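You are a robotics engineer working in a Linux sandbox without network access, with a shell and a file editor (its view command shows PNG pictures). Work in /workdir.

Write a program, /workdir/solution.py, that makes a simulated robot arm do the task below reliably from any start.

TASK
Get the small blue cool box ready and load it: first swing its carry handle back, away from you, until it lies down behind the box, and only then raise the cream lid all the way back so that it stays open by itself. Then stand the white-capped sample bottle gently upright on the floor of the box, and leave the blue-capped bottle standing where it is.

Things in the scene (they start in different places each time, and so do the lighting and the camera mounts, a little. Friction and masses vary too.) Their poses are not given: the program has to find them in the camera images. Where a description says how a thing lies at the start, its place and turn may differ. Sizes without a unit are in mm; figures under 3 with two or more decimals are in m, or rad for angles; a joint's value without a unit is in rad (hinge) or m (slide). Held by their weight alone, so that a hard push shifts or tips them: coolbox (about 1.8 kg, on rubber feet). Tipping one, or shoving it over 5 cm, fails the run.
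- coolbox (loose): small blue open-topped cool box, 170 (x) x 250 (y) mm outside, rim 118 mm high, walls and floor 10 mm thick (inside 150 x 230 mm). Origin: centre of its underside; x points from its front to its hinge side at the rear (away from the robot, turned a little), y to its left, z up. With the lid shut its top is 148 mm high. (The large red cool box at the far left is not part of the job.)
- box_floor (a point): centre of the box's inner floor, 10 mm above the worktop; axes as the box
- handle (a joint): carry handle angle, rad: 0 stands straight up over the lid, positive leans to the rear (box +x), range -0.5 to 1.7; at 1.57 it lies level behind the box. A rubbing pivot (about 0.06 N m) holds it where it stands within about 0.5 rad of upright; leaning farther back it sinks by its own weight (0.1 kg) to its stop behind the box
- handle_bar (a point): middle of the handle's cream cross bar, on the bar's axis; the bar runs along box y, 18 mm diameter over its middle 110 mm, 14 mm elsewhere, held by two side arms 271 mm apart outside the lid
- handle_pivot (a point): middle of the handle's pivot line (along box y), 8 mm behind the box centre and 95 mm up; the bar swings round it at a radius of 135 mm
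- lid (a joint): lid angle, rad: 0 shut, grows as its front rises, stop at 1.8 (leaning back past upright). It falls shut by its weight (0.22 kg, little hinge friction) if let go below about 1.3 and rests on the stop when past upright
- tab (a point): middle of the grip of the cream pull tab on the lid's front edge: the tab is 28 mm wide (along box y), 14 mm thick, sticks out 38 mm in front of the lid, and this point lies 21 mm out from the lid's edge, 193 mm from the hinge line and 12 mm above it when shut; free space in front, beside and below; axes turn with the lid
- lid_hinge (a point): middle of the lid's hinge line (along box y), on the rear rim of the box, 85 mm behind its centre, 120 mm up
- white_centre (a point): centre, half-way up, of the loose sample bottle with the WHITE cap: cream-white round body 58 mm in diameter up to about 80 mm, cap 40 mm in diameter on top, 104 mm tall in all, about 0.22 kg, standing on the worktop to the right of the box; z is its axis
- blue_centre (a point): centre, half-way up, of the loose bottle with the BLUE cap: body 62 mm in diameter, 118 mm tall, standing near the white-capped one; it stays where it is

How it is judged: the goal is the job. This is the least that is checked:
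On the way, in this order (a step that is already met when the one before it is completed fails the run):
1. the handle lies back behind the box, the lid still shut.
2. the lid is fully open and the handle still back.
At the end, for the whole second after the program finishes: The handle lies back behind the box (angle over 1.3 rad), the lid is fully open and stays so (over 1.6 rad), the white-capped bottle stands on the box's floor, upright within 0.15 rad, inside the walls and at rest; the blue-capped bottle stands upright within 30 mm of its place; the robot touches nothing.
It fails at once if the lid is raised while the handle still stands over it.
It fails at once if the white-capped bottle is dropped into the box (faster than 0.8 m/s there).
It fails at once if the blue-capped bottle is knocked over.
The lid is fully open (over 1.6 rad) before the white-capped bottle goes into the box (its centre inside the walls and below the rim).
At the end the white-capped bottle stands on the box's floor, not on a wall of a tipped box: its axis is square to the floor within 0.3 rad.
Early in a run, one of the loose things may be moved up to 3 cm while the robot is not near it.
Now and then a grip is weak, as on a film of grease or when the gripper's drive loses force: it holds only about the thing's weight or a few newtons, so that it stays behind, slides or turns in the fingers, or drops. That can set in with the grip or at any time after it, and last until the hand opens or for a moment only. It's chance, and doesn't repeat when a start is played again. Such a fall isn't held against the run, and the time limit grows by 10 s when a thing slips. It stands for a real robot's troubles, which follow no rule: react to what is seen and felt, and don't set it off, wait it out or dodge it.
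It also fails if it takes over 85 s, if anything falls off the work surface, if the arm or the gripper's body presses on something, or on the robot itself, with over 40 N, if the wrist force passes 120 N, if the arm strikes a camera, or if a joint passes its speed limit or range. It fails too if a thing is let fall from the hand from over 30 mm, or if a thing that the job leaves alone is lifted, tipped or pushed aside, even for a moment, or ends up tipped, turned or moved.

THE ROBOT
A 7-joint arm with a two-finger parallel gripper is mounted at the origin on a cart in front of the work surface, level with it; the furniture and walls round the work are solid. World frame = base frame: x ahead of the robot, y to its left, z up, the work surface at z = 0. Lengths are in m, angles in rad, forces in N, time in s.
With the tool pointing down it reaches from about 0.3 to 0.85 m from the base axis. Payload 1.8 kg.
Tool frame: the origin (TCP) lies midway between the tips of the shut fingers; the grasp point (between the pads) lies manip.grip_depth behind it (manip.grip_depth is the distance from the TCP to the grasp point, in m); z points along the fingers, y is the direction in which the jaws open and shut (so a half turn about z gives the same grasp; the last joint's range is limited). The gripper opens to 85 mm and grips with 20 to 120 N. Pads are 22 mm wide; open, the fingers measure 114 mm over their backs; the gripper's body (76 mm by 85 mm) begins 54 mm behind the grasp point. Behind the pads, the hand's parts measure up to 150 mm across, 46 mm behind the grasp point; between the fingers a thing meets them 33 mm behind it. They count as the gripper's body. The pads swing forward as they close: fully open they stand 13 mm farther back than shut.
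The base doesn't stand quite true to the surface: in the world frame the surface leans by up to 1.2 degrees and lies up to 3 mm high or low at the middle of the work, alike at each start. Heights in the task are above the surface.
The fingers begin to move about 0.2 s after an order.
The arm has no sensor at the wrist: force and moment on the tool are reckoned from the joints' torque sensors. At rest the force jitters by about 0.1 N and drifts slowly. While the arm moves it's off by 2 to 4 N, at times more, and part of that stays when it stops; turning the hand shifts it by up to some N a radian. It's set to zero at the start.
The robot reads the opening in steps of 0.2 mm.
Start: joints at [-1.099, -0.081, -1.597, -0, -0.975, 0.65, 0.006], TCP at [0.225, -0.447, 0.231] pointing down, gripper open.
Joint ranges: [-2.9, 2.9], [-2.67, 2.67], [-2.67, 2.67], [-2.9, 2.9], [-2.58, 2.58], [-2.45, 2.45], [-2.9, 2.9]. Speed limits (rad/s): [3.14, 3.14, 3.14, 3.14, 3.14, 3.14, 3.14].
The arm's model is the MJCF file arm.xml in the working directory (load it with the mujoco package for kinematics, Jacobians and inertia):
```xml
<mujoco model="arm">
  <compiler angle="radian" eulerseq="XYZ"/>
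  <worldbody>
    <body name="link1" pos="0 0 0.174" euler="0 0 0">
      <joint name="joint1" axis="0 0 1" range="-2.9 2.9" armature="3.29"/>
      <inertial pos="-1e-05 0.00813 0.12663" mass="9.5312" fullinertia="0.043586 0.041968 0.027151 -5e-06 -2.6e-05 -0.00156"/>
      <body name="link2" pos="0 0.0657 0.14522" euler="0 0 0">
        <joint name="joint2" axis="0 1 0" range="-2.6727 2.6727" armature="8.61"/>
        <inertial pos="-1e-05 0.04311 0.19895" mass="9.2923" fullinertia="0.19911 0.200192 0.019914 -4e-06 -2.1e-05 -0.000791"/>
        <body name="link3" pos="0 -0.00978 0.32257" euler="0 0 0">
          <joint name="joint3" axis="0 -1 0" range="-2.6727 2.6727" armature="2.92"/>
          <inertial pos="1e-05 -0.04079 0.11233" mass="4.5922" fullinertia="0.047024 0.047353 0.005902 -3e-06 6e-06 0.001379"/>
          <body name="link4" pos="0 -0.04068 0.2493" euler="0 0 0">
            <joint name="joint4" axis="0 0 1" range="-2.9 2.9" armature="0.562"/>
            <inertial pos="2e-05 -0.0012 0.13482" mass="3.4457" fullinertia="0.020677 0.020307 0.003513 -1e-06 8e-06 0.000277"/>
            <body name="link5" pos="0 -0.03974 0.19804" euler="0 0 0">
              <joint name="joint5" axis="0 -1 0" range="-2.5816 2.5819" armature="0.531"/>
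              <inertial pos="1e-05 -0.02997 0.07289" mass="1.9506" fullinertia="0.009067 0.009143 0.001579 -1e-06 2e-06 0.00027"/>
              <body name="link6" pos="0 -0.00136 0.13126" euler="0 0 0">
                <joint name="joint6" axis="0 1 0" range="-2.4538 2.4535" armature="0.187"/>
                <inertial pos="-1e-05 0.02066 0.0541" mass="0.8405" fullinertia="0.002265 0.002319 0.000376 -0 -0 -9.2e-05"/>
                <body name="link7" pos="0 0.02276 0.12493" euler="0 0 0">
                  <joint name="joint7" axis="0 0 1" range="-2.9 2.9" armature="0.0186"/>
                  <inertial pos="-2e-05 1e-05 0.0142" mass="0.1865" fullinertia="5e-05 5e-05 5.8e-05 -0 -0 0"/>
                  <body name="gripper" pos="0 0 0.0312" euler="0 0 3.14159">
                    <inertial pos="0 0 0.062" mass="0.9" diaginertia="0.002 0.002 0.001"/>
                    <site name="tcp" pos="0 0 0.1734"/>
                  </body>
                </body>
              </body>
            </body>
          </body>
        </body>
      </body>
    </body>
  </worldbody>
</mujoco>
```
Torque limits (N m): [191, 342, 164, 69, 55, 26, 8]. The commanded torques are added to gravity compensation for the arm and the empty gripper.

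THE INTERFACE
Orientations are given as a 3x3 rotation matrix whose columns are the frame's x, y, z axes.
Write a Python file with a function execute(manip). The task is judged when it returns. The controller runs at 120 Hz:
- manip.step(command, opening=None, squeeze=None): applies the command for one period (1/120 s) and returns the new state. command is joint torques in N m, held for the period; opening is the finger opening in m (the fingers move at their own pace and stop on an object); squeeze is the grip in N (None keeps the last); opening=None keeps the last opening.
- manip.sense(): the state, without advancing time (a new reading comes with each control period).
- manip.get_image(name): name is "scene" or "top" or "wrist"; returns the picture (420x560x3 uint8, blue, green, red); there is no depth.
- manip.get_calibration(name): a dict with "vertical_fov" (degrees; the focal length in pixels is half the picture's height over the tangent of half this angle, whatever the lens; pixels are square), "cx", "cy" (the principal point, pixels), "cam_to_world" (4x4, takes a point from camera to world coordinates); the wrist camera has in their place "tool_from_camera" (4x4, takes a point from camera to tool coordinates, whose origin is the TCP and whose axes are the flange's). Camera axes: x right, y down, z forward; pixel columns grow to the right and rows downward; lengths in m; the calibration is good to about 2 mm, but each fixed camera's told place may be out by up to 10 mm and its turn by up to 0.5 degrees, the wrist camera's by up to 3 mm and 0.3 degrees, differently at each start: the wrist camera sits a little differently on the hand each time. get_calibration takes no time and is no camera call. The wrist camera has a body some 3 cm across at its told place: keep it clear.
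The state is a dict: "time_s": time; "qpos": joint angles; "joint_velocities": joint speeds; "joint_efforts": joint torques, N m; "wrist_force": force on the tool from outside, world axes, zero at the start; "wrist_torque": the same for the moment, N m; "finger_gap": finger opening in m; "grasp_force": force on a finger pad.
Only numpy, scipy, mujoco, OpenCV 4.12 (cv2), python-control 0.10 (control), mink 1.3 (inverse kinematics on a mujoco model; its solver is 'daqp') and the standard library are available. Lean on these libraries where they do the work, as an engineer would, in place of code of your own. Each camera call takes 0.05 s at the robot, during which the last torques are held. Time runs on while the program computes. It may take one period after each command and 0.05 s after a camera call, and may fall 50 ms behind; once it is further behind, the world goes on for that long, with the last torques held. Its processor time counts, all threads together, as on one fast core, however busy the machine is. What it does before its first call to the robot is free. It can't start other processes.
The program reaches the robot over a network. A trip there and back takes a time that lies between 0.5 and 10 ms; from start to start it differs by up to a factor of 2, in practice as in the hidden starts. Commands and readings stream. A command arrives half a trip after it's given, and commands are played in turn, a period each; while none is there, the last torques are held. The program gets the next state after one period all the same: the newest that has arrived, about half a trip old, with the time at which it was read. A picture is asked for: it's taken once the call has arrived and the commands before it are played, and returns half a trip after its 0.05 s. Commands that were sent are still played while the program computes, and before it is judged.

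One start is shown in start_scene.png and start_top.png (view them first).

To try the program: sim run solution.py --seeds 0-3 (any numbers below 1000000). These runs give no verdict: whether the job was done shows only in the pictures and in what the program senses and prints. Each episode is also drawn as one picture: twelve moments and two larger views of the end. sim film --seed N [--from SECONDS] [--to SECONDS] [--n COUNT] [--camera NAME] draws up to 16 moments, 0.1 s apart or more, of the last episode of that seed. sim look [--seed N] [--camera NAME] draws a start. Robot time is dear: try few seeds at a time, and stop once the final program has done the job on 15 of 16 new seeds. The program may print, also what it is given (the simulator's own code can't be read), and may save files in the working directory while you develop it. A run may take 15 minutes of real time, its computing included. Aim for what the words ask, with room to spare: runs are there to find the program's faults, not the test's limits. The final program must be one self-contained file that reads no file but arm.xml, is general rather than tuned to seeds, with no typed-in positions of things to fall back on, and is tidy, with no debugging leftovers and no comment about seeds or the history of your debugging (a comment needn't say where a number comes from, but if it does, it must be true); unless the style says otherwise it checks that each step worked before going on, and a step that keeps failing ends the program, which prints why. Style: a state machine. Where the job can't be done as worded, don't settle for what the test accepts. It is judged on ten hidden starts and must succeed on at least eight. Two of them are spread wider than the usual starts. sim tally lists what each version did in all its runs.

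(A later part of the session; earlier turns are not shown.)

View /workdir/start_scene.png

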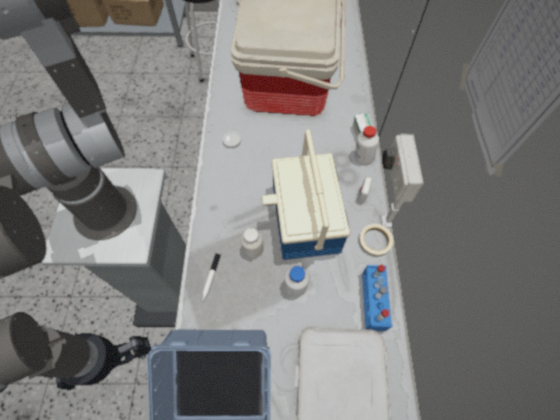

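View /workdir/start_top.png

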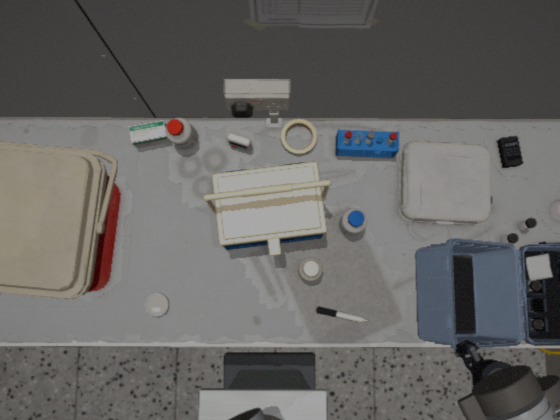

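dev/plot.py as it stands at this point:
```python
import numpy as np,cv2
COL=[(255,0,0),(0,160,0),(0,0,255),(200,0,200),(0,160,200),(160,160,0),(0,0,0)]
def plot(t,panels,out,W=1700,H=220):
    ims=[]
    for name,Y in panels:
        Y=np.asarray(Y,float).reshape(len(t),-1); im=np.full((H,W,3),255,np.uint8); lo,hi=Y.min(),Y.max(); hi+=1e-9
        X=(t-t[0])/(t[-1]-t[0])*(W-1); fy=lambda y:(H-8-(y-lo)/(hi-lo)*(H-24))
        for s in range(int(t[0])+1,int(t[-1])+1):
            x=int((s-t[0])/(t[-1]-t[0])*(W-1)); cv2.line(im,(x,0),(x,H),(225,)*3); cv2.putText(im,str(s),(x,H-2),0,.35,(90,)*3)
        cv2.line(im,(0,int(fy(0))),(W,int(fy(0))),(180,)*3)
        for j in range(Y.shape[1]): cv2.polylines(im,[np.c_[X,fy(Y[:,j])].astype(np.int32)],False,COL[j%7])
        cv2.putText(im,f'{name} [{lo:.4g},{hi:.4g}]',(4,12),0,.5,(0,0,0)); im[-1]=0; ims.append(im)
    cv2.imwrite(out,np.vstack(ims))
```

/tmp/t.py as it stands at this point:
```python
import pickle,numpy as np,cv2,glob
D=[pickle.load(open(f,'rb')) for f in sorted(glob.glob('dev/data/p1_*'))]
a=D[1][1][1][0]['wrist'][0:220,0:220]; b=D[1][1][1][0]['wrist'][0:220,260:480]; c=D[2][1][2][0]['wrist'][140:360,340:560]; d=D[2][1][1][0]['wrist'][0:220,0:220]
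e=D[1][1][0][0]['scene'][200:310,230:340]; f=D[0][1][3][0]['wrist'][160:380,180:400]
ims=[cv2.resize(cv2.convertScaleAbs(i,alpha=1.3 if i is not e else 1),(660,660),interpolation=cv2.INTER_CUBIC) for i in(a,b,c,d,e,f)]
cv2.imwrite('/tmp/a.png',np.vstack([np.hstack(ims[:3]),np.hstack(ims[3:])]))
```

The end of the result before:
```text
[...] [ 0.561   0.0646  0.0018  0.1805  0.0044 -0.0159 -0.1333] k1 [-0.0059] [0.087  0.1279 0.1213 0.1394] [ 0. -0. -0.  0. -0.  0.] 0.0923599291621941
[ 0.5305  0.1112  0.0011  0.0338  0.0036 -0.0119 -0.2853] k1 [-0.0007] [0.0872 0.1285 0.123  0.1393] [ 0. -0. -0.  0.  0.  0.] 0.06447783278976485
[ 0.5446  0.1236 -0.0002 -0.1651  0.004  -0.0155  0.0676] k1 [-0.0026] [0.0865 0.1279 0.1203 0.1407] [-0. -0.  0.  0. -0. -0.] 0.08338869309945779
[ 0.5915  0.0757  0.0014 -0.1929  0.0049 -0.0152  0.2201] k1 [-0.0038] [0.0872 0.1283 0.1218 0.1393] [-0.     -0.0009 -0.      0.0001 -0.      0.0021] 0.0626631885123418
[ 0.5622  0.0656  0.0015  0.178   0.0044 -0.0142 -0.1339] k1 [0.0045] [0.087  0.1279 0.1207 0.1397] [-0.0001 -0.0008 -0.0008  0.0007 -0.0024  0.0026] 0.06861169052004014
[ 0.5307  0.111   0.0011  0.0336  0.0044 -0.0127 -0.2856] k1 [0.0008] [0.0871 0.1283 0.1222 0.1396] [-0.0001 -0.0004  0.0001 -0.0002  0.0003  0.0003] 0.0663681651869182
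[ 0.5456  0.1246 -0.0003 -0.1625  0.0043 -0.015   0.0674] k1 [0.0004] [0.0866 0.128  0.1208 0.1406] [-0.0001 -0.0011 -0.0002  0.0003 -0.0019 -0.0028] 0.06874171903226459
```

```bash
cd /workdir; cat > solution.py <<'E'
"""Swing the cool box's handle back, open its lid and stand the white-capped bottle inside.

Things are found by fitting the outlines of their known shapes to the pictures: roughly with
the fixed cameras, then exactly with the wrist camera just before each action. The job is a
state machine (class Job); every action is followed by a look that checks its result.
"""
import itertools
from collections import Counter

import cv2
import mink
import mujoco
import numpy as np
from scipy.optimize import least_squares
from scipy.spatial.transform import Rotation, Slerp

DT = 1 / 120
UP = np.array([0.0, 0.0, 1.0])

# The cool box, in its own frame.
HINGE = np.array([0.085, 0.0, 0.120])
PIVOT = np.array([0.008, 0.0, 0.095])
BAR = np.array([0.008, 0.0, 0.230])
TAB_GRIP = np.array([-0.110, 0.0, 0.132])
LID_TOP = 0.148
RIM = 0.118
FLOOR = 0.010
INSIDE = np.array([0.075, 0.115])
HANDLE_STOP = 1.7
LID_STOP = 1.8

# The white-capped bottle.
BOTTLE_HEIGHT = 0.104
BOTTLE_RADIUS = 0.029
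CAP_WIDTH = 0.040
TAB_WIDTH = 0.028


def rot_x(a):
    return Rotation.from_rotvec([a, 0, 0]).as_matrix()


def rot_y(a):
    return Rotation.from_rotvec([0, a, 0]).as_matrix()


def rot_z(a):
    return Rotation.from_rotvec([0, 0, a]).as_matrix()


def swing(points, axis_point, angle):
    """Turn box-frame points about a line along the box's y axis."""
    return (points - axis_point) @ rot_y(angle).T + axis_point


def hand(yaw, pitch=0.0):
    """Tool orientation pointing down, camera towards `yaw`, fingers tipped that way by `pitch`."""
    return rot_z(yaw) @ rot_y(-pitch) @ np.diag([1.0, -1.0, -1.0])


def ease(seconds):
    """Minimum-jerk progress from 0 to 1, one value per control period."""
    n = max(2, round(seconds / DT))
    u = np.arange(1, n + 1) / n
    return np.minimum(u ** 3 * (10 - 15 * u + 6 * u * u), 1.0)


class StepFailed(Exception):
    """A step did not have its intended result."""


# ---------------------------------------------------------------------------------- shapes

def block(x, y, z, radius):
    """A block with rounded edges."""
    corners = itertools.product(*[(lo + radius, hi - radius) for lo, hi in (x, y, z)])
    return np.array(list(corners)), radius


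def turned(profile, radius):
    """A body of revolution about z with rounded edges; `profile` lists (radius, height)."""
    angles = np.linspace(0, 2 * np.pi, 24, endpoint=False)
    return np.array([[(r - radius) * np.cos(a), (r - radius) * np.sin(a), z]
                     for r, z in profile for a in angles]), radius


class Shape:
    """A union of convex parts, each the hull of some points grown by a radius."""

    def __init__(self, parts, contrast):
        self.points = np.vstack([points for points, _ in parts])
        ends = np.cumsum([0] + [len(points) for points, _ in parts])
        self.parts = [(np.arange(a, b), r) for a, b, (_, r) in zip(ends, ends[1:], parts)]
        self.contrast = contrast  # warmth step per pixel that counts as a clear edge


class BoxShape(Shape):
    """The box's cream parts. Pose: x, y, z, yaw, pitch, roll, handle angle, lid angle."""

    LID_PARTS, HANDLE_PARTS = (0, 1), (2, 3, 4)

    def __init__(self, with_handle):
        lid = [block((-0.087, 0.087), (-0.128, 0.128), (0.1215, 0.140), 0.005),
               block((-0.125, -0.080), (-0.014, 0.014), (0.125, 0.139), 0.003)]
        handle = [(BAR + [[0, -0.1355, 0], [0, 0.1355, 0]], 0.007),
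                  block((0, 0.016), (0.1325, 0.1385), (0.09, 0.23), 0.002),
                  block((0, 0.016), (-0.1385, -0.1325), (0.09, 0.23), 0.002)]
        super().__init__(lid + handle if with_handle else lid, contrast=0.05)

    @staticmethod
    def axes(pose):
        return Rotation.from_euler("zyx", pose[3:6]).as_matrix()

    def place(self, pose):
        lid, handle = np.split(self.points, [16])
        points = np.vstack([swing(lid, HINGE, pose[7]), swing(handle, PIVOT, pose[6])])
        return points @ self.axes(pose).T + pose[:3]


class BottleShape(Shape):
    """The white-capped bottle. Pose: centre x, y, z, heading of its lean, lean from upright."""

    def __init__(self):
        super().__init__([turned([(BOTTLE_RADIUS, 0.004), (BOTTLE_RADIUS, 0.072), (0.020, 0.080)], 0.004),
                          turned([(CAP_WIDTH / 2, 0.086), (CAP_WIDTH / 2, 0.103)], 0.001)], contrast=0.02)

    def place(self, pose):
        return (self.points - UP * BOTTLE_HEIGHT / 2) @ (rot_z(pose[3]) @ rot_y(pose[4])).T + pose[:3]


BOX, LID, BOTTLE = BoxShape(True), BoxShape(False), BottleShape()
HANDLE_ANGLE, LID_ANGLE = 6, 7


# ---------------------------------------------------------------------------------- vision

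class View:
    """A picture with its camera. It is read as warmth, log(yellow / blue), which ignores shadows."""

    def __init__(self, image, calibration, world_from_camera):
        self.size = np.array(image.shape[1::-1])
        self.focal = image.shape[0] / 2 / np.tan(np.radians(calibration["vertical_fov"]) / 2)
        self.centre = np.array([calibration["cx"], calibration["cy"]])
        self.axes, self.origin = world_from_camera[:3, :3], world_from_camera[:3, 3]
        log = np.log(cv2.GaussianBlur(image.astype(np.float32), (0, 0), 0.9) + 6)
        warmth = (log[..., 1] + log[..., 2]) / 2 - log[..., 0]
        self.warmth = warmth - np.median(warmth[::4, ::4])
        clipped = np.maximum(self.warmth, -0.15)
        self.gradient = np.dstack([cv2.Sobel(clipped, cv2.CV_32F, *d, scale=1 / 8) for d in ((1, 0), (0, 1))])

    def project(self, points):
        """Pixels of world points, and pixels per metre at each."""
        local = (points - self.origin) @ self.axes
        scale = self.focal / np.maximum(local[..., 2], 0.02)
        return local[..., :2] * scale[..., None] + self.centre, scale

    def on_plane(self, pixels, z):
        """World points at height z that are seen at these pixels."""
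        rays = np.concatenate([(pixels - self.centre) / self.focal, np.ones_like(pixels[..., :1])], -1)
        rays = rays @ self.axes.T
        return self.origin + rays * (z - self.origin[2]) / rays[..., 2:]

    def shows(self, pixels):
        return np.all((pixels >= 3) & (pixels < self.size - 3), axis=-1)


class Outline:
    """Sample points on the silhouette of a posed shape in one view."""

    def __init__(self, view, shape, pose, spacing=4.0, only_in_frame=True):
        self.view = view
        vertices = shape.place(pose)
        uv, scale = view.project(vertices)
        samples, hulls = [], []
        for part, (index, radius) in enumerate(shape.parts):
            a = index[cv2.convexHull(uv[index].astype(np.float32), returnPoints=False).ravel()]
            b = np.roll(a, -1)
            side = uv[b] - uv[a]
            length = np.hypot(*side.T) + 1e-9
            normal = np.c_[side[:, 1], -side[:, 0]] / length[:, None]
            start = np.r_[0, np.cumsum(length)]
            along = np.arange(spacing / 2, start[-1], spacing)
            j = np.searchsorted(start, along) - 1
            samples.append((a[j], b[j], (along - start[j]) / length[j], normal[j],
                            np.full(len(j), radius), np.full(len(j), part)))
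            hulls.append((uv[a].astype(np.float32), radius * scale[a].mean()))
        columns = [np.concatenate(column) for column in zip(*samples)]
        self.a, self.b, self.share, self.normal, self.radius, self.part = columns
        pixels = self.pixels(vertices)
        keep = view.shows(pixels) | (not only_in_frame)
        just_outside = (pixels + self.normal).tolist()
        for part, (hull, margin) in enumerate(hulls):
            depth = np.array([cv2.pointPolygonTest(hull, p, True) for p in just_outside])
            keep &= (self.part == part) | (depth < -margin - 1)
        self.a, self.b, self.share, self.normal, self.radius, self.part = [c[keep] for c in columns]
        self.uv = pixels[keep]

    def pixels(self, vertices):
        """Where the samples appear when the shape's vertices are at `vertices`."""
        a, b = vertices[self.a], vertices[self.b]
        uv, scale = self.view.project(a + (b - a) * self.share[:, None])
        return uv + self.normal * (self.radius * scale)[:, None]

    def steps(self, offsets):
        """Outward fall of warmth at these offsets along each sample's normal."""
        at = self.uv[:, None] + offsets[:, None] * self.normal[:, None]
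        gradient = cv2.remap(self.view.gradient, at.astype(np.float32), None, cv2.INTER_LINEAR)
        return -(gradient * self.normal[:, None]).sum(-1)

    def edges(self, reach):
        """The best edge within `reach` pixels of each sample, and its strength."""
        offsets = np.arange(-reach, reach + 0.01, 0.5)
        steps = self.steps(offsets)
        j = np.clip((steps * (1 - 0.5 * (offsets / reach) ** 2)).argmax(1), 1, len(offsets) - 2)
        lo, mid, hi = (steps[np.arange(len(j)), j + k] for k in (-1, 0, 1))
        shift = offsets[j] + 0.25 * np.clip((hi - lo) / np.maximum(2 * mid - lo - hi, 1e-6), -1, 1)
        return self.uv + shift[:, None] * self.normal, mid * (mid >= np.maximum(lo, hi))


def support(view, shape, pose, parts=None):
    """Share of the outline (or of some of its parts) that lies on a clear edge."""
    outline = Outline(view, shape, pose)
    if len(outline.uv) < 8:
        return 0.0
    clear = np.clip(outline.steps(np.array([-1.0, 0.0, 1.0])).max(1) / shape.contrast, 0, 1)
    if parts is not None:
        clear = clear[np.isin(outline.part, parts)]
    return float(clear.sum() / max(len(clear), 8))


def refine(view, shape, guess, spread, reaches=(8, 5, 3, 3)):
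    """Pull the outline on to the nearest edges. `spread` is how far each number may be off."""
    guess, spread = np.array(guess, float), np.array(spread, float)
    basis = np.diag(spread)[spread > 0]
    x = np.zeros(len(basis))
    for reach in reaches:
        outline = Outline(view, shape, guess + x @ basis)
        if len(outline.uv) < 8:
            break
        edges, strength = outline.edges(reach)
        weight = np.clip(strength / shape.contrast, 0, 1)

        def misfit(x):
            off = outline.pixels(shape.place(guess + x @ basis)) - edges
            return np.r_[weight * (off * outline.normal).sum(1), x]

        x = least_squares(misfit, x, loss="soft_l1" if reach > 4 else "cauchy", f_scale=reach / 5, max_nfev=6).x
    return guess + x @ basis


def search(view, shape, guesses, height, allowed, count):
    """Slide the guesses' outlines over the picture; return the best distinct poses, best first.

    `height` is about that of the outline; `allowed` says which (x, y) places may be returned.
    """
    field = view.gradient / np.maximum(np.linalg.norm(view.gradient, axis=2, keepdims=True), shape.contrast)
    field = cv2.pyrDown(cv2.GaussianBlur(field, (0, 0), 1.0))
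    pixels = 2.0 * np.dstack(np.meshgrid(np.arange(field.shape[1]), np.arange(field.shape[0])))
    places = view.on_plane(pixels, height)[..., :2]
    scores = []
    for guess in guesses:
        outline = Outline(view, shape, guess, spacing=2.0, only_in_frame=False)
        anchor = view.project(np.r_[guess[:2], height])[0]
        cells = np.round((outline.uv - anchor) / 2).astype(int)
        half = np.abs(cells).max()
        kernel = np.zeros((2 * half + 1, 2 * half + 1, 2), np.float32)
        np.add.at(kernel, (cells[:, 1] + half, cells[:, 0] + half), -outline.normal / len(cells))
        scores.append(sum(cv2.filter2D(field[..., c], -1, kernel[..., c], borderType=cv2.BORDER_CONSTANT)
                          for c in (0, 1)))
    best, which = np.where(allowed(places), np.max(scores, 0), 0), np.argmax(scores, 0)
    poses = []
    while len(poses) < count and best.max() > 0:
        at = np.unravel_index(best.argmax(), best.shape)
        poses.append(np.r_[places[at], guesses[which[at]][2:]])
        best[np.linalg.norm(places - places[at], axis=2) < 0.02] = 0
    return poses


def near(point, radius):
    return lambda places: np.linalg.norm(places - point[:2], axis=-1) < radius


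def in_reach(places):
    distance = np.linalg.norm(places, axis=-1)
    return (distance > 0.3) & (distance < 0.85) & (places[..., 0] > 0.25)


def changed(pose, index, value):
    pose = np.array(pose, float)
    pose[index] = value
    return pose


# ---------------------------------------------------------------------------------- motion

class Arm:
    """Follows tool poses: differential IK feeds a computed-torque joint controller."""

    DRY_FRICTION = np.array([8.0, 17.0, 10.0, 2.6, 2.55, 0.94, 0.37])
    VISCOUS_FRICTION = np.array([5.5, 3.0, 5.0, 2.1, 1.1, 0.48, 0.21])
    MAX_TORQUE = 0.8 * np.array([191, 342, 164, 69, 55, 26, 8])
    KP, KD, KI = 400.0, 32.0, 1200.0

    def __init__(self, manip):
        self.model = mujoco.MjModel.from_xml_path("arm.xml")
        self.model.opt.gravity[:] = 0  # the robot compensates gravity itself
        self.data = mujoco.MjData(self.model)
        self.manip = manip
        self.state = manip.sense()
        self.reference = mink.Configuration(self.model, self.state["qpos"])
        self.tool_task = mink.FrameTask("tcp", "site", position_cost=1.0, orientation_cost=0.5)
        self.posture_task = mink.PostureTask(self.model, cost=[1e-3, 1e-2, 1e-2, 3e-2, 1e-2, 1e-2, 1e-3], gain=0.02)
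        self.posture_task.set_target(self.state["qpos"])
        self.limits = [mink.ConfigurationLimit(self.model, min_distance_from_limits=0.08),
                       mink.VelocityLimit(self.model, {f"joint{i + 1}": 2.3 for i in range(7)})]
        self.velocity, self.integral = np.zeros(7), np.zeros(7)
        self.position, self.axes = self.measured_pose()
        self.opening, self.squeeze = 0.085, 20.0
        self.force, self.force_zero = np.zeros(3), np.zeros(3)

    @property
    def gap(self):
        return self.state["finger_gap"]

    @property
    def load(self):
        """Smoothed force on the tool since the last tare."""
        return self.force - self.force_zero

    def tare(self):
        self.force_zero = self.force.copy()

    def measured_pose(self):
        self.data.qpos[:] = self.state["qpos"]
        mujoco.mj_kinematics(self.model, self.data)
        return self.data.site_xpos[0].copy(), self.data.site_xmat[0].reshape(3, 3).copy()

    def tick(self, position, axes):
        """Spend one control period heading for this tool pose."""
        self.position, self.axes = np.array(position, float), axes
        error = self.reference.q - self.velocity * DT - self.state["qpos"]
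        self.tool_task.set_target(mink.SE3.from_rotation_and_translation(mink.SO3.from_matrix(axes), self.position))
        velocity = mink.solve_ik(self.reference, [self.tool_task, self.posture_task], DT, "daqp",
                                 damping=1e-5, limits=self.limits)
        self.reference.integrate_inplace(velocity, DT)
        acceleration = np.clip((velocity - self.velocity) / DT, -12, 12)
        acceleration += self.KP * error + self.KD * (self.velocity - self.state["joint_velocities"])
        self.velocity = velocity

        self.data.qpos[:], self.data.qvel[:] = self.state["qpos"], velocity
        mujoco.mj_forward(self.model, self.data)
        torque, growth = np.zeros(7), np.zeros(7)
        mujoco.mj_mulM(self.model, self.data, torque, acceleration)
        mujoco.mj_mulM(self.model, self.data, growth, self.KI * DT * error)
        self.integral = np.clip(self.integral + growth, -0.5 * self.DRY_FRICTION, 0.5 * self.DRY_FRICTION)
        torque += self.data.qfrc_bias + self.integral + self.VISCOUS_FRICTION * velocity
        torque += 0.9 * self.DRY_FRICTION * np.tanh((velocity + 6 * error) / 0.015)
        self.send(np.clip(torque, -self.MAX_TORQUE, self.MAX_TORQUE))

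    def send(self, torque):
        self.state = self.manip.step(torque, self.opening, self.squeeze)
        self.force += 0.3 * (self.state["wrist_force"] - self.force)

    def wait(self, seconds):
        for _ in range(round(seconds / DT)):
            self.tick(self.position, self.axes)

    def move(self, position, axes=None, speed=0.3, until=None):
        """Go in a straight line at this mean speed. Returns True if `until` stopped it early."""
        start, step = self.position, np.asarray(position) - self.position
        turn = Rotation.from_matrix([self.axes, self.axes if axes is None else axes])
        distance, angle = np.linalg.norm(step), (turn[0].inv() * turn[1]).magnitude()
        progress = ease(max(distance / speed, 1.7 * np.sqrt(distance), angle / 0.9, 0.8 * np.sqrt(angle), 0.15))
        for u, axes in zip(progress, Slerp([0, 1], turn)(progress).as_matrix()):
            self.tick(start + u * step, axes)
            if until is not None and until():
                self.halt()
                return True
        return False

    def halt(self):
        """Brake quickly along the present direction of travel."""
        jacobian = np.zeros((3, 7))
        mujoco.mj_jacSite(self.model, self.data, jacobian, None, 0)
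        velocity = jacobian @ self.velocity
        for share in np.linspace(1, 0, 2 + int(np.linalg.norm(velocity) / (4.0 * DT)))[1:]:
            self.tick(self.position + share * velocity * DT, self.axes)

    def approach(self, position, axes=None, speed=0.12, limit=12.0):
        """Move near things, giving up at an unexpected contact."""
        self.tare()
        if self.move(position, axes, speed, until=lambda: np.linalg.norm(self.load) > limit):
            raise StepFailed("the hand met something unexpected")

    def rise_to(self, height):
        if self.position[2] < height - 0.001:
            self.move(changed(self.position, 2, height))

    def give_way(self, directions, slack):
        """This period's displacement that relieves the load beyond `slack` N along each direction."""
        load = directions @ self.load
        return np.clip(0.003 * (load - np.clip(load, -slack, slack)), -0.03, 0.03) @ directions * DT

    def open_to(self, opening):
        self.opening = opening
        for _ in range(round(1.2 / DT)):
            if abs(self.gap - opening) < 0.003:
                break
            self.wait(DT)

    def grip(self, width, squeeze):
        """Close on something of this width, letting the hand centre itself on it."""
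        self.wait(0.15)
        self.tare()
        self.opening, self.squeeze = 0.0, squeeze
        for _ in range(round(0.9 / DT)):
            self.tick(self.position + self.give_way(self.axes.T[1:2], 1.0), self.axes)
        if abs(self.gap - width) > 0.005:
            raise StepFailed(f"the fingers closed to {self.gap * 1000:.0f} mm instead of {width * 1000:.0f} mm")

    def look(self, *cameras):
        """Come to rest and take pictures. The joints' friction holds the arm meanwhile."""
        self.wait(0.2)
        self.send(np.zeros(7))
        views = []
        for name in cameras:
            image, calibration = self.manip.get_image(name), self.manip.get_calibration(name)
            self.state = self.manip.sense()
            if name == "wrist":
                tool = np.eye(4)
                tool[:3, 3], tool[:3, :3] = self.measured_pose()
                camera = tool @ np.asarray(calibration["tool_from_camera"])
            else:
                camera = np.asarray(calibration["cam_to_world"])
            views.append(View(image, calibration, camera))
        return views


# ---------------------------------------------------------------------------------- the job

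class Job:
    """The state machine. Each state is a method that returns the next state, or None when done."""

    MAX_VISITS = 4
    TRAVEL_HEIGHT = 0.37

    def __init__(self, manip):
        self.arm = Arm(manip)
        self.box = None
        self.bottle = None
        self.grip_yaw = 0.0
        self.fallback = {self.survey: self.survey}

    def run(self):
        state, visits = self.survey, Counter()
        while state is not None:
            visits[state] += 1
            self.say(state.__name__)
            if visits[state] > self.MAX_VISITS + 3:
                self.say("giving up")
                return
            try:
                state = state()
            except StepFailed as failure:
                self.say(f"{state.__name__} failed: {failure}")
                self.arm.open_to(0.06)
                self.arm.rise_to(self.TRAVEL_HEIGHT)
                state = self.survey if state == self.survey else self.inspect_box

    def say(self, text):
        print(f"{self.arm.state['time_s']:6.2f} s  {text}")

    def to_world(self, point):
        return BOX.axes(self.box) @ point + self.box[:3]

    def to_box(self, points):
        """Box-frame (x, y) of world places."""
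        return (points[..., :2] - self.box[:2]) @ rot_z(self.box[3])[:2, :2]

    def survey(self):
        """Find the box roughly with the fixed cameras."""
        found = []
        for view in self.arm.look("top", "scene"):
            guesses = [np.array([0.55, 0, 0, yaw, 0, 0, 0, 0]) for yaw in np.linspace(-0.7, 0.7, 21)]
            for pose in search(view, LID, guesses, 0.135, in_reach, 2):
                pose = refine(view, LID, pose, [0.02, 0.02, 0, 0.1, 0, 0, 0, 0], (6, 3))
                found.append((support(view, LID, pose), pose))
            score, self.box = max(found, key=lambda item: item[0])
            if score > 0.55:
                self.say(f"box {self.box.round(4)} {score:.2f}")
                return self.inspect_box
        raise StepFailed("the box is not in sight")

    def inspect_box(self):
        """Measure the box, its handle and its lid from above, and choose what is still to do."""
        arm = self.arm
        arm.rise_to(self.TRAVEL_HEIGHT)
        arm.move(self.to_world([0.01, 0, 0.41]), hand(self.box[3], 0.3), speed=0.4)
        view, = arm.look("wrist")
        found = []
        for lid_angle, height in ((0.0, 0.135), (LID_STOP, 0.25)):
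            guess = changed(self.box, LID_ANGLE, lid_angle)
            turned_guesses = [changed(guess, 3, guess[3] + turn) for turn in np.linspace(-0.15, 0.15, 7)]
            spread = [0.02, 0.02, 0.003, 0.1, 0.01, 0.01, 0, 0] if lid_angle == 0 else [0.003, 0.003, 0, 0.02, 0, 0, 0, 0.05]
            for pose in [guess] if lid_angle else search(view, LID, turned_guesses, height, near(guess, 0.07), 1):
                pose = refine(view, LID, pose, spread)
                found.append((support(view, LID, pose), pose))
        score, pose = max(found, key=lambda item: item[0])
        if score < 0.6:
            raise StepFailed("the lid is not where it was expected")
        angles = np.arange(-0.5, HANDLE_STOP + 0.01, 0.04)
        scores = [support(view, BOX, changed(pose, HANDLE_ANGLE, a), BOX.HANDLE_PARTS) for a in angles]
        pose[HANDLE_ANGLE] = angles[np.argmax(scores)]
        self.box = refine(view, BOX, pose, changed(np.zeros(8), HANDLE_ANGLE, 0.1), (4, 3))
        self.say(f"box {self.box.round(4)} {[round(s, 2) for s, _ in found]} handle {max(scores):.2f}")
        if self.box[LID_ANGLE] > 1.6:
            return self.find_bottle
        return self.open_lid if self.box[HANDLE_ANGLE] > 1.4 else self.push_handle

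    def push_handle(self):
        """Push the bar backwards with the shut fingers until it sinks on its own."""
        arm, axes = self.arm, hand(self.box[3])

        def fingertip(angle):
            x, _, z = swing(BAR, PIVOT, angle)
            return np.array([x - 0.020, 0, max(z - 0.016, LID_TOP + 0.014)])

        start = fingertip(self.box[HANDLE_ANGLE]) - [0.02, 0, 0]
        arm.opening = 0.0
        arm.move(self.to_world(changed(start, 2, 0.27)), axes)
        arm.open_to(0.0)
        arm.approach(self.to_world(start))
        arm.tare()
        first = self.box[HANDLE_ANGLE]
        for u in ease(1.0 + 1.2 * (1.1 - min(first, 1.0))):
            lead_in = [0.02 * max(0.0, 1 - 4 * u) ** 2, 0, 0]
            arm.tick(self.to_world(fingertip(first + u * (1.1 - first)) - lead_in), axes)
            if np.linalg.norm(arm.load) > 10:
                arm.halt()
                raise StepFailed("the handle resists")
        arm.opening = 0.06
        return self.inspect_box

    def open_lid(self):
        """Pinch the tab by its sides and carry it round the hinge; it swivels between the pads."""
        arm, axes = self.arm, hand(self.box[3], 0.15)
        box_axes = BOX.axes(self.box)
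        tips = self.to_world(TAB_GRIP) + 0.011 * axes[:, 2]
        arm.opening = 0.06
        arm.move(tips + 0.06 * UP, axes)
        arm.approach(tips)
        arm.grip(TAB_WIDTH, 20.0)
        offset = arm.position - self.to_world(TAB_GRIP)
        for angle in ease(4.0) * (LID_STOP - 0.04):
            tab = swing(TAB_GRIP, HINGE, angle)
            outward = box_axes @ (tab - HINGE) / np.linalg.norm(tab - HINGE)
            offset += arm.give_way(np.array([outward, box_axes[:, 1]]), 2.5)
            arm.tick(self.to_world(tab) + offset, axes)
            resistance = arm.load @ np.cross(outward, box_axes[:, 1])
            if arm.gap < TAB_WIDTH - 0.008:
                arm.halt()
                raise StepFailed(f"the tab slipped out at {angle:.2f} rad")
            if resistance > (8.0 if angle > 1.55 else 14.0):
                arm.halt()
                break
        self.say(f"lid {angle:.2f} offset {(offset - 0.011 * axes[:, 2]).round(4)}")
        arm.open_to(0.06)
        return self.inspect_box

    def find_bottle(self):
        arm = self.arm
        top, scene = arm.look("top", "scene")
        guess = np.r_[self.to_world([0, -0.3, BOTTLE_HEIGHT / 2]), 0, 0]

        def right_of_box(places):
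            return in_reach(places) & (self.to_box(places)[..., 1] < -0.05) & (self.to_box(places)[..., 1] > -0.55)

        found = []
        for pose in search(top, BOTTLE, [guess], guess[2], right_of_box, 6):
            pose = refine(top, BOTTLE, pose, [0.01, 0.01, 0, 0, 0], (3, 2))
            other = max([support(scene, BOTTLE, refine(scene, BOTTLE, p, [0.01, 0.01, 0, 0, 0], (3, 2)))
                         for p in search(scene, BOTTLE, [pose], pose[2], near(pose, 0.035), 1)], default=0)
            found.append((support(top, BOTTLE, pose) + other, pose))
        self.say(f"{[(round(s, 2), p[:2].round(3)) for s, p in found]}")
        _, self.bottle = max(found, key=lambda item: item[0])
        self.grip_yaw = self.roomiest_yaw(top)
        arm.opening = 0.07
        arm.move(changed(self.bottle[:3], 2, self.TRAVEL_HEIGHT), hand(self.grip_yaw), speed=0.4)
        arm.move(changed(self.bottle[:3], 2, 0.22))
        view, = arm.look("wrist")
        found = [refine(view, BOTTLE, p, [0.01, 0.01, 0, 0, 0])
                 for p in search(view, BOTTLE, [self.bottle], self.bottle[2], near(self.bottle, 0.05), 2)]
        self.bottle = max(found, key=lambda p: support(view, BOTTLE, p))
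        self.say(f"bottle {self.bottle.round(4)} {support(view, BOTTLE, self.bottle):.2f} yaw {self.grip_yaw:.2f}")
        if support(view, BOTTLE, self.bottle) < 0.45:
            raise StepFailed("no bottle")
        return self.load_bottle

    def roomiest_yaw(self, top):
        blue = top.on_plane(np.argwhere(top.warmth < -0.25)[::3, ::-1].astype(float), RIM)[:, :2]
        blue = blue[near(self.bottle, 0.2)(blue)]
        best = []
        for yaw in np.arange(-0.6, 1.7, 0.1):
            axes = hand(yaw)
            fingers = self.bottle[:2] + np.outer(np.linspace(-0.06, 0.06, 5), axes[:2, 1])
            camera = self.bottle[:2] + 0.083 * axes[:2, 0]
            room = [0.07, np.linalg.norm(fingers[:, None] - blue, axis=2).min(initial=1.0),
                    np.linalg.norm(np.maximum(np.abs(self.to_box(fingers) - [0.035, 0]) - [0.125, 0.14], 0), axis=1).min(),
                    np.linalg.norm(np.maximum(np.abs(self.to_box(camera) - [0.125, 0]) - [0.04, 0.13], 0))]
            best.append((min(room) - 0.004 * abs(yaw - 0.5), yaw))
        return max(best)[1]

    def load_bottle(self):
        arm = self.arm
        tips = self.bottle[:3] + UP * (BOTTLE_HEIGHT / 2 - 0.019)
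        arm.move(tips + 0.045 * UP)
        arm.approach(tips)
        arm.grip(CAP_WIDTH, 50.0)
        below = tips[2] - self.bottle[2] + BOTTLE_HEIGHT / 2

        def lost():
            return arm.gap < CAP_WIDTH - 0.008

        height = RIM + 0.035 + below
        axes = hand(self.box[3] + 0.5)
        beside = self.to_world([-0.01, min(self.to_box(self.bottle)[1], -0.2), height])
        for point, turn in ((changed(tips, 2, beside[2]), None), (beside, axes), (self.to_world([-0.01, 0, height]), axes),
                            (self.to_world([-0.01, 0, FLOOR + below + 0.03]), axes)):
            if arm.move(point, turn, speed=0.25, until=lost):
                raise StepFailed("the bottle slipped out")
        arm.look("wrist")
        arm.tare()
        touched = arm.move(arm.position - 0.04 * UP, speed=0.018, until=lambda: arm.load[2] > 4.0 or lost())
        self.say(f"touched {touched} at {arm.position[2] - self.to_world([-0.01, 0, FLOOR + below])[2]:.4f}")
        arm.open_to(0.065)
        arm.rise_to(0.25)
        arm.look("wrist")
        arm.rise_to(self.TRAVEL_HEIGHT)
        arm.move(self.to_world([0.01, 0, 0.41]), hand(self.box[3], 0.3), speed=0.4)
        arm.look("wrist", "top", "scene")
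        return None


def execute(manip):
    Job(manip).run()
E
cat > dev/rec.py <<'E'
import sys,pickle,os,time,numpy as np,traceback
sys.path.insert(0,'/workdir')
import importlib, solution
class Rec:
    def __init__(s,m): s.m=m; s.grip_depth=m.grip_depth; s.log=[]; s.shots=[]; s.job=None
    def sense(s): return s.m.sense()
    def get_calibration(s,n): return s.m.get_calibration(n)
    def get_image(s,n):
        im=s.m.get_image(n); j=s.job
        s.shots.append(dict(name=n,im=im,st=dict(s.m.sense()),box=None if j.box is None else j.box.copy(),bottle=None if j.bottle is None else j.bottle.copy())); return im
    def step(s,t,o=None,q=None):
        st=s.m.step(t,o,q); a=s.job.arm; s.log.append((dict(st),t,a.position,a.reference.q,a.load,o)); return st
def execute(manip,patch=None):
    r=Rec(manip); r.job=solution.Job(r)
    if patch: patch(r.job)
    try: r.job.run()
    finally:
        cal={n:manip.get_calibration(n) for n in ['scene','top','wrist']}
        tag='%05d'%(int(abs(np.array(cal['top']['cam_to_world'])[0,3])*1e7)%100000)
        print('tag',tag); pickle.dump((cal,r.shots,r.log),open(f'/workdir/dev/data/r_{tag}.pkl','wb'))
E
cat > dev/fake.py <<'E'
import sys,numpy as np,mujoco,time
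sys.path.insert(0,'/workdir'); sys.path.insert(0,'/workdir/dev')
import solution as S
from plot import plot
class Fake:
    grip_depth=.0187
    def __init__(s,delay=2):
        s.m=mujoco.MjModel.from_xml_path('arm.xml'); s.m.opt.gravity[:]=0; s.m.opt.timestep=1/480; s.m.dof_frictionloss[:]=S.Arm.DRY_FRICTION; s.m.dof_damping[:]=S.Arm.VISCOUS_FRICTION; s.m.dof_solimp[:,:2]=[.99,.999]
        s.d=mujoco.MjData(s.m); s.d.qpos[:]=[-1.099,-0.081,-1.597,0,-0.975,0.65,0.006]; s.u=[np.zeros(7)]*delay; s.log=[]
    def sense(s): return dict(qpos=s.d.qpos.copy(),joint_velocities=s.d.qvel+np.random.randn(7)*5e-4,time_s=s.d.time,wrist_force=np.zeros(3),finger_gap=.06)
    def step(s,t,o=None,q=None):
        s.u.append(t); s.d.qfrc_applied[:]=s.u.pop(0)
        for i in range(4): mujoco.mj_step(s.m,s.d)
        s.log.append((s.d.time,s.arm.position-s.d.site_xpos[0],s.d.qvel.copy(),t,s.arm.reference.q-s.d.qpos,s.d.qpos.copy()))
        return s.sense()
if __name__=='__main__':
    f=Fake(); a=f.arm=S.Arm(f); t=time.time()
    a.rise_to(.37); a.move([.56,.08,.41],S.hand(.2,.3),.4); a.wait(.5); a.move([.40,.08,.19],S.hand(.2,.15)); a.move([.40,.08,.12],speed=.12); a.wait(1); a.move([.74,.08,.3],speed=.1); a.move([.5,-.3,.37],S.hand(1.6),.4);a.wait(.5); a.move([.5,-.3,.33],speed=.018)
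    print((time.time()-t)/len(f.log)); L=[np.array(c) for c in zip(*f.log)]
    plot(L[0],list(zip(['perr','v','tau','qerr','q'],L[1:])),'/tmp/a.png')
E
python dev/fake.py
```

View /tmp/a.png

```text
0.00015381738543510437
```

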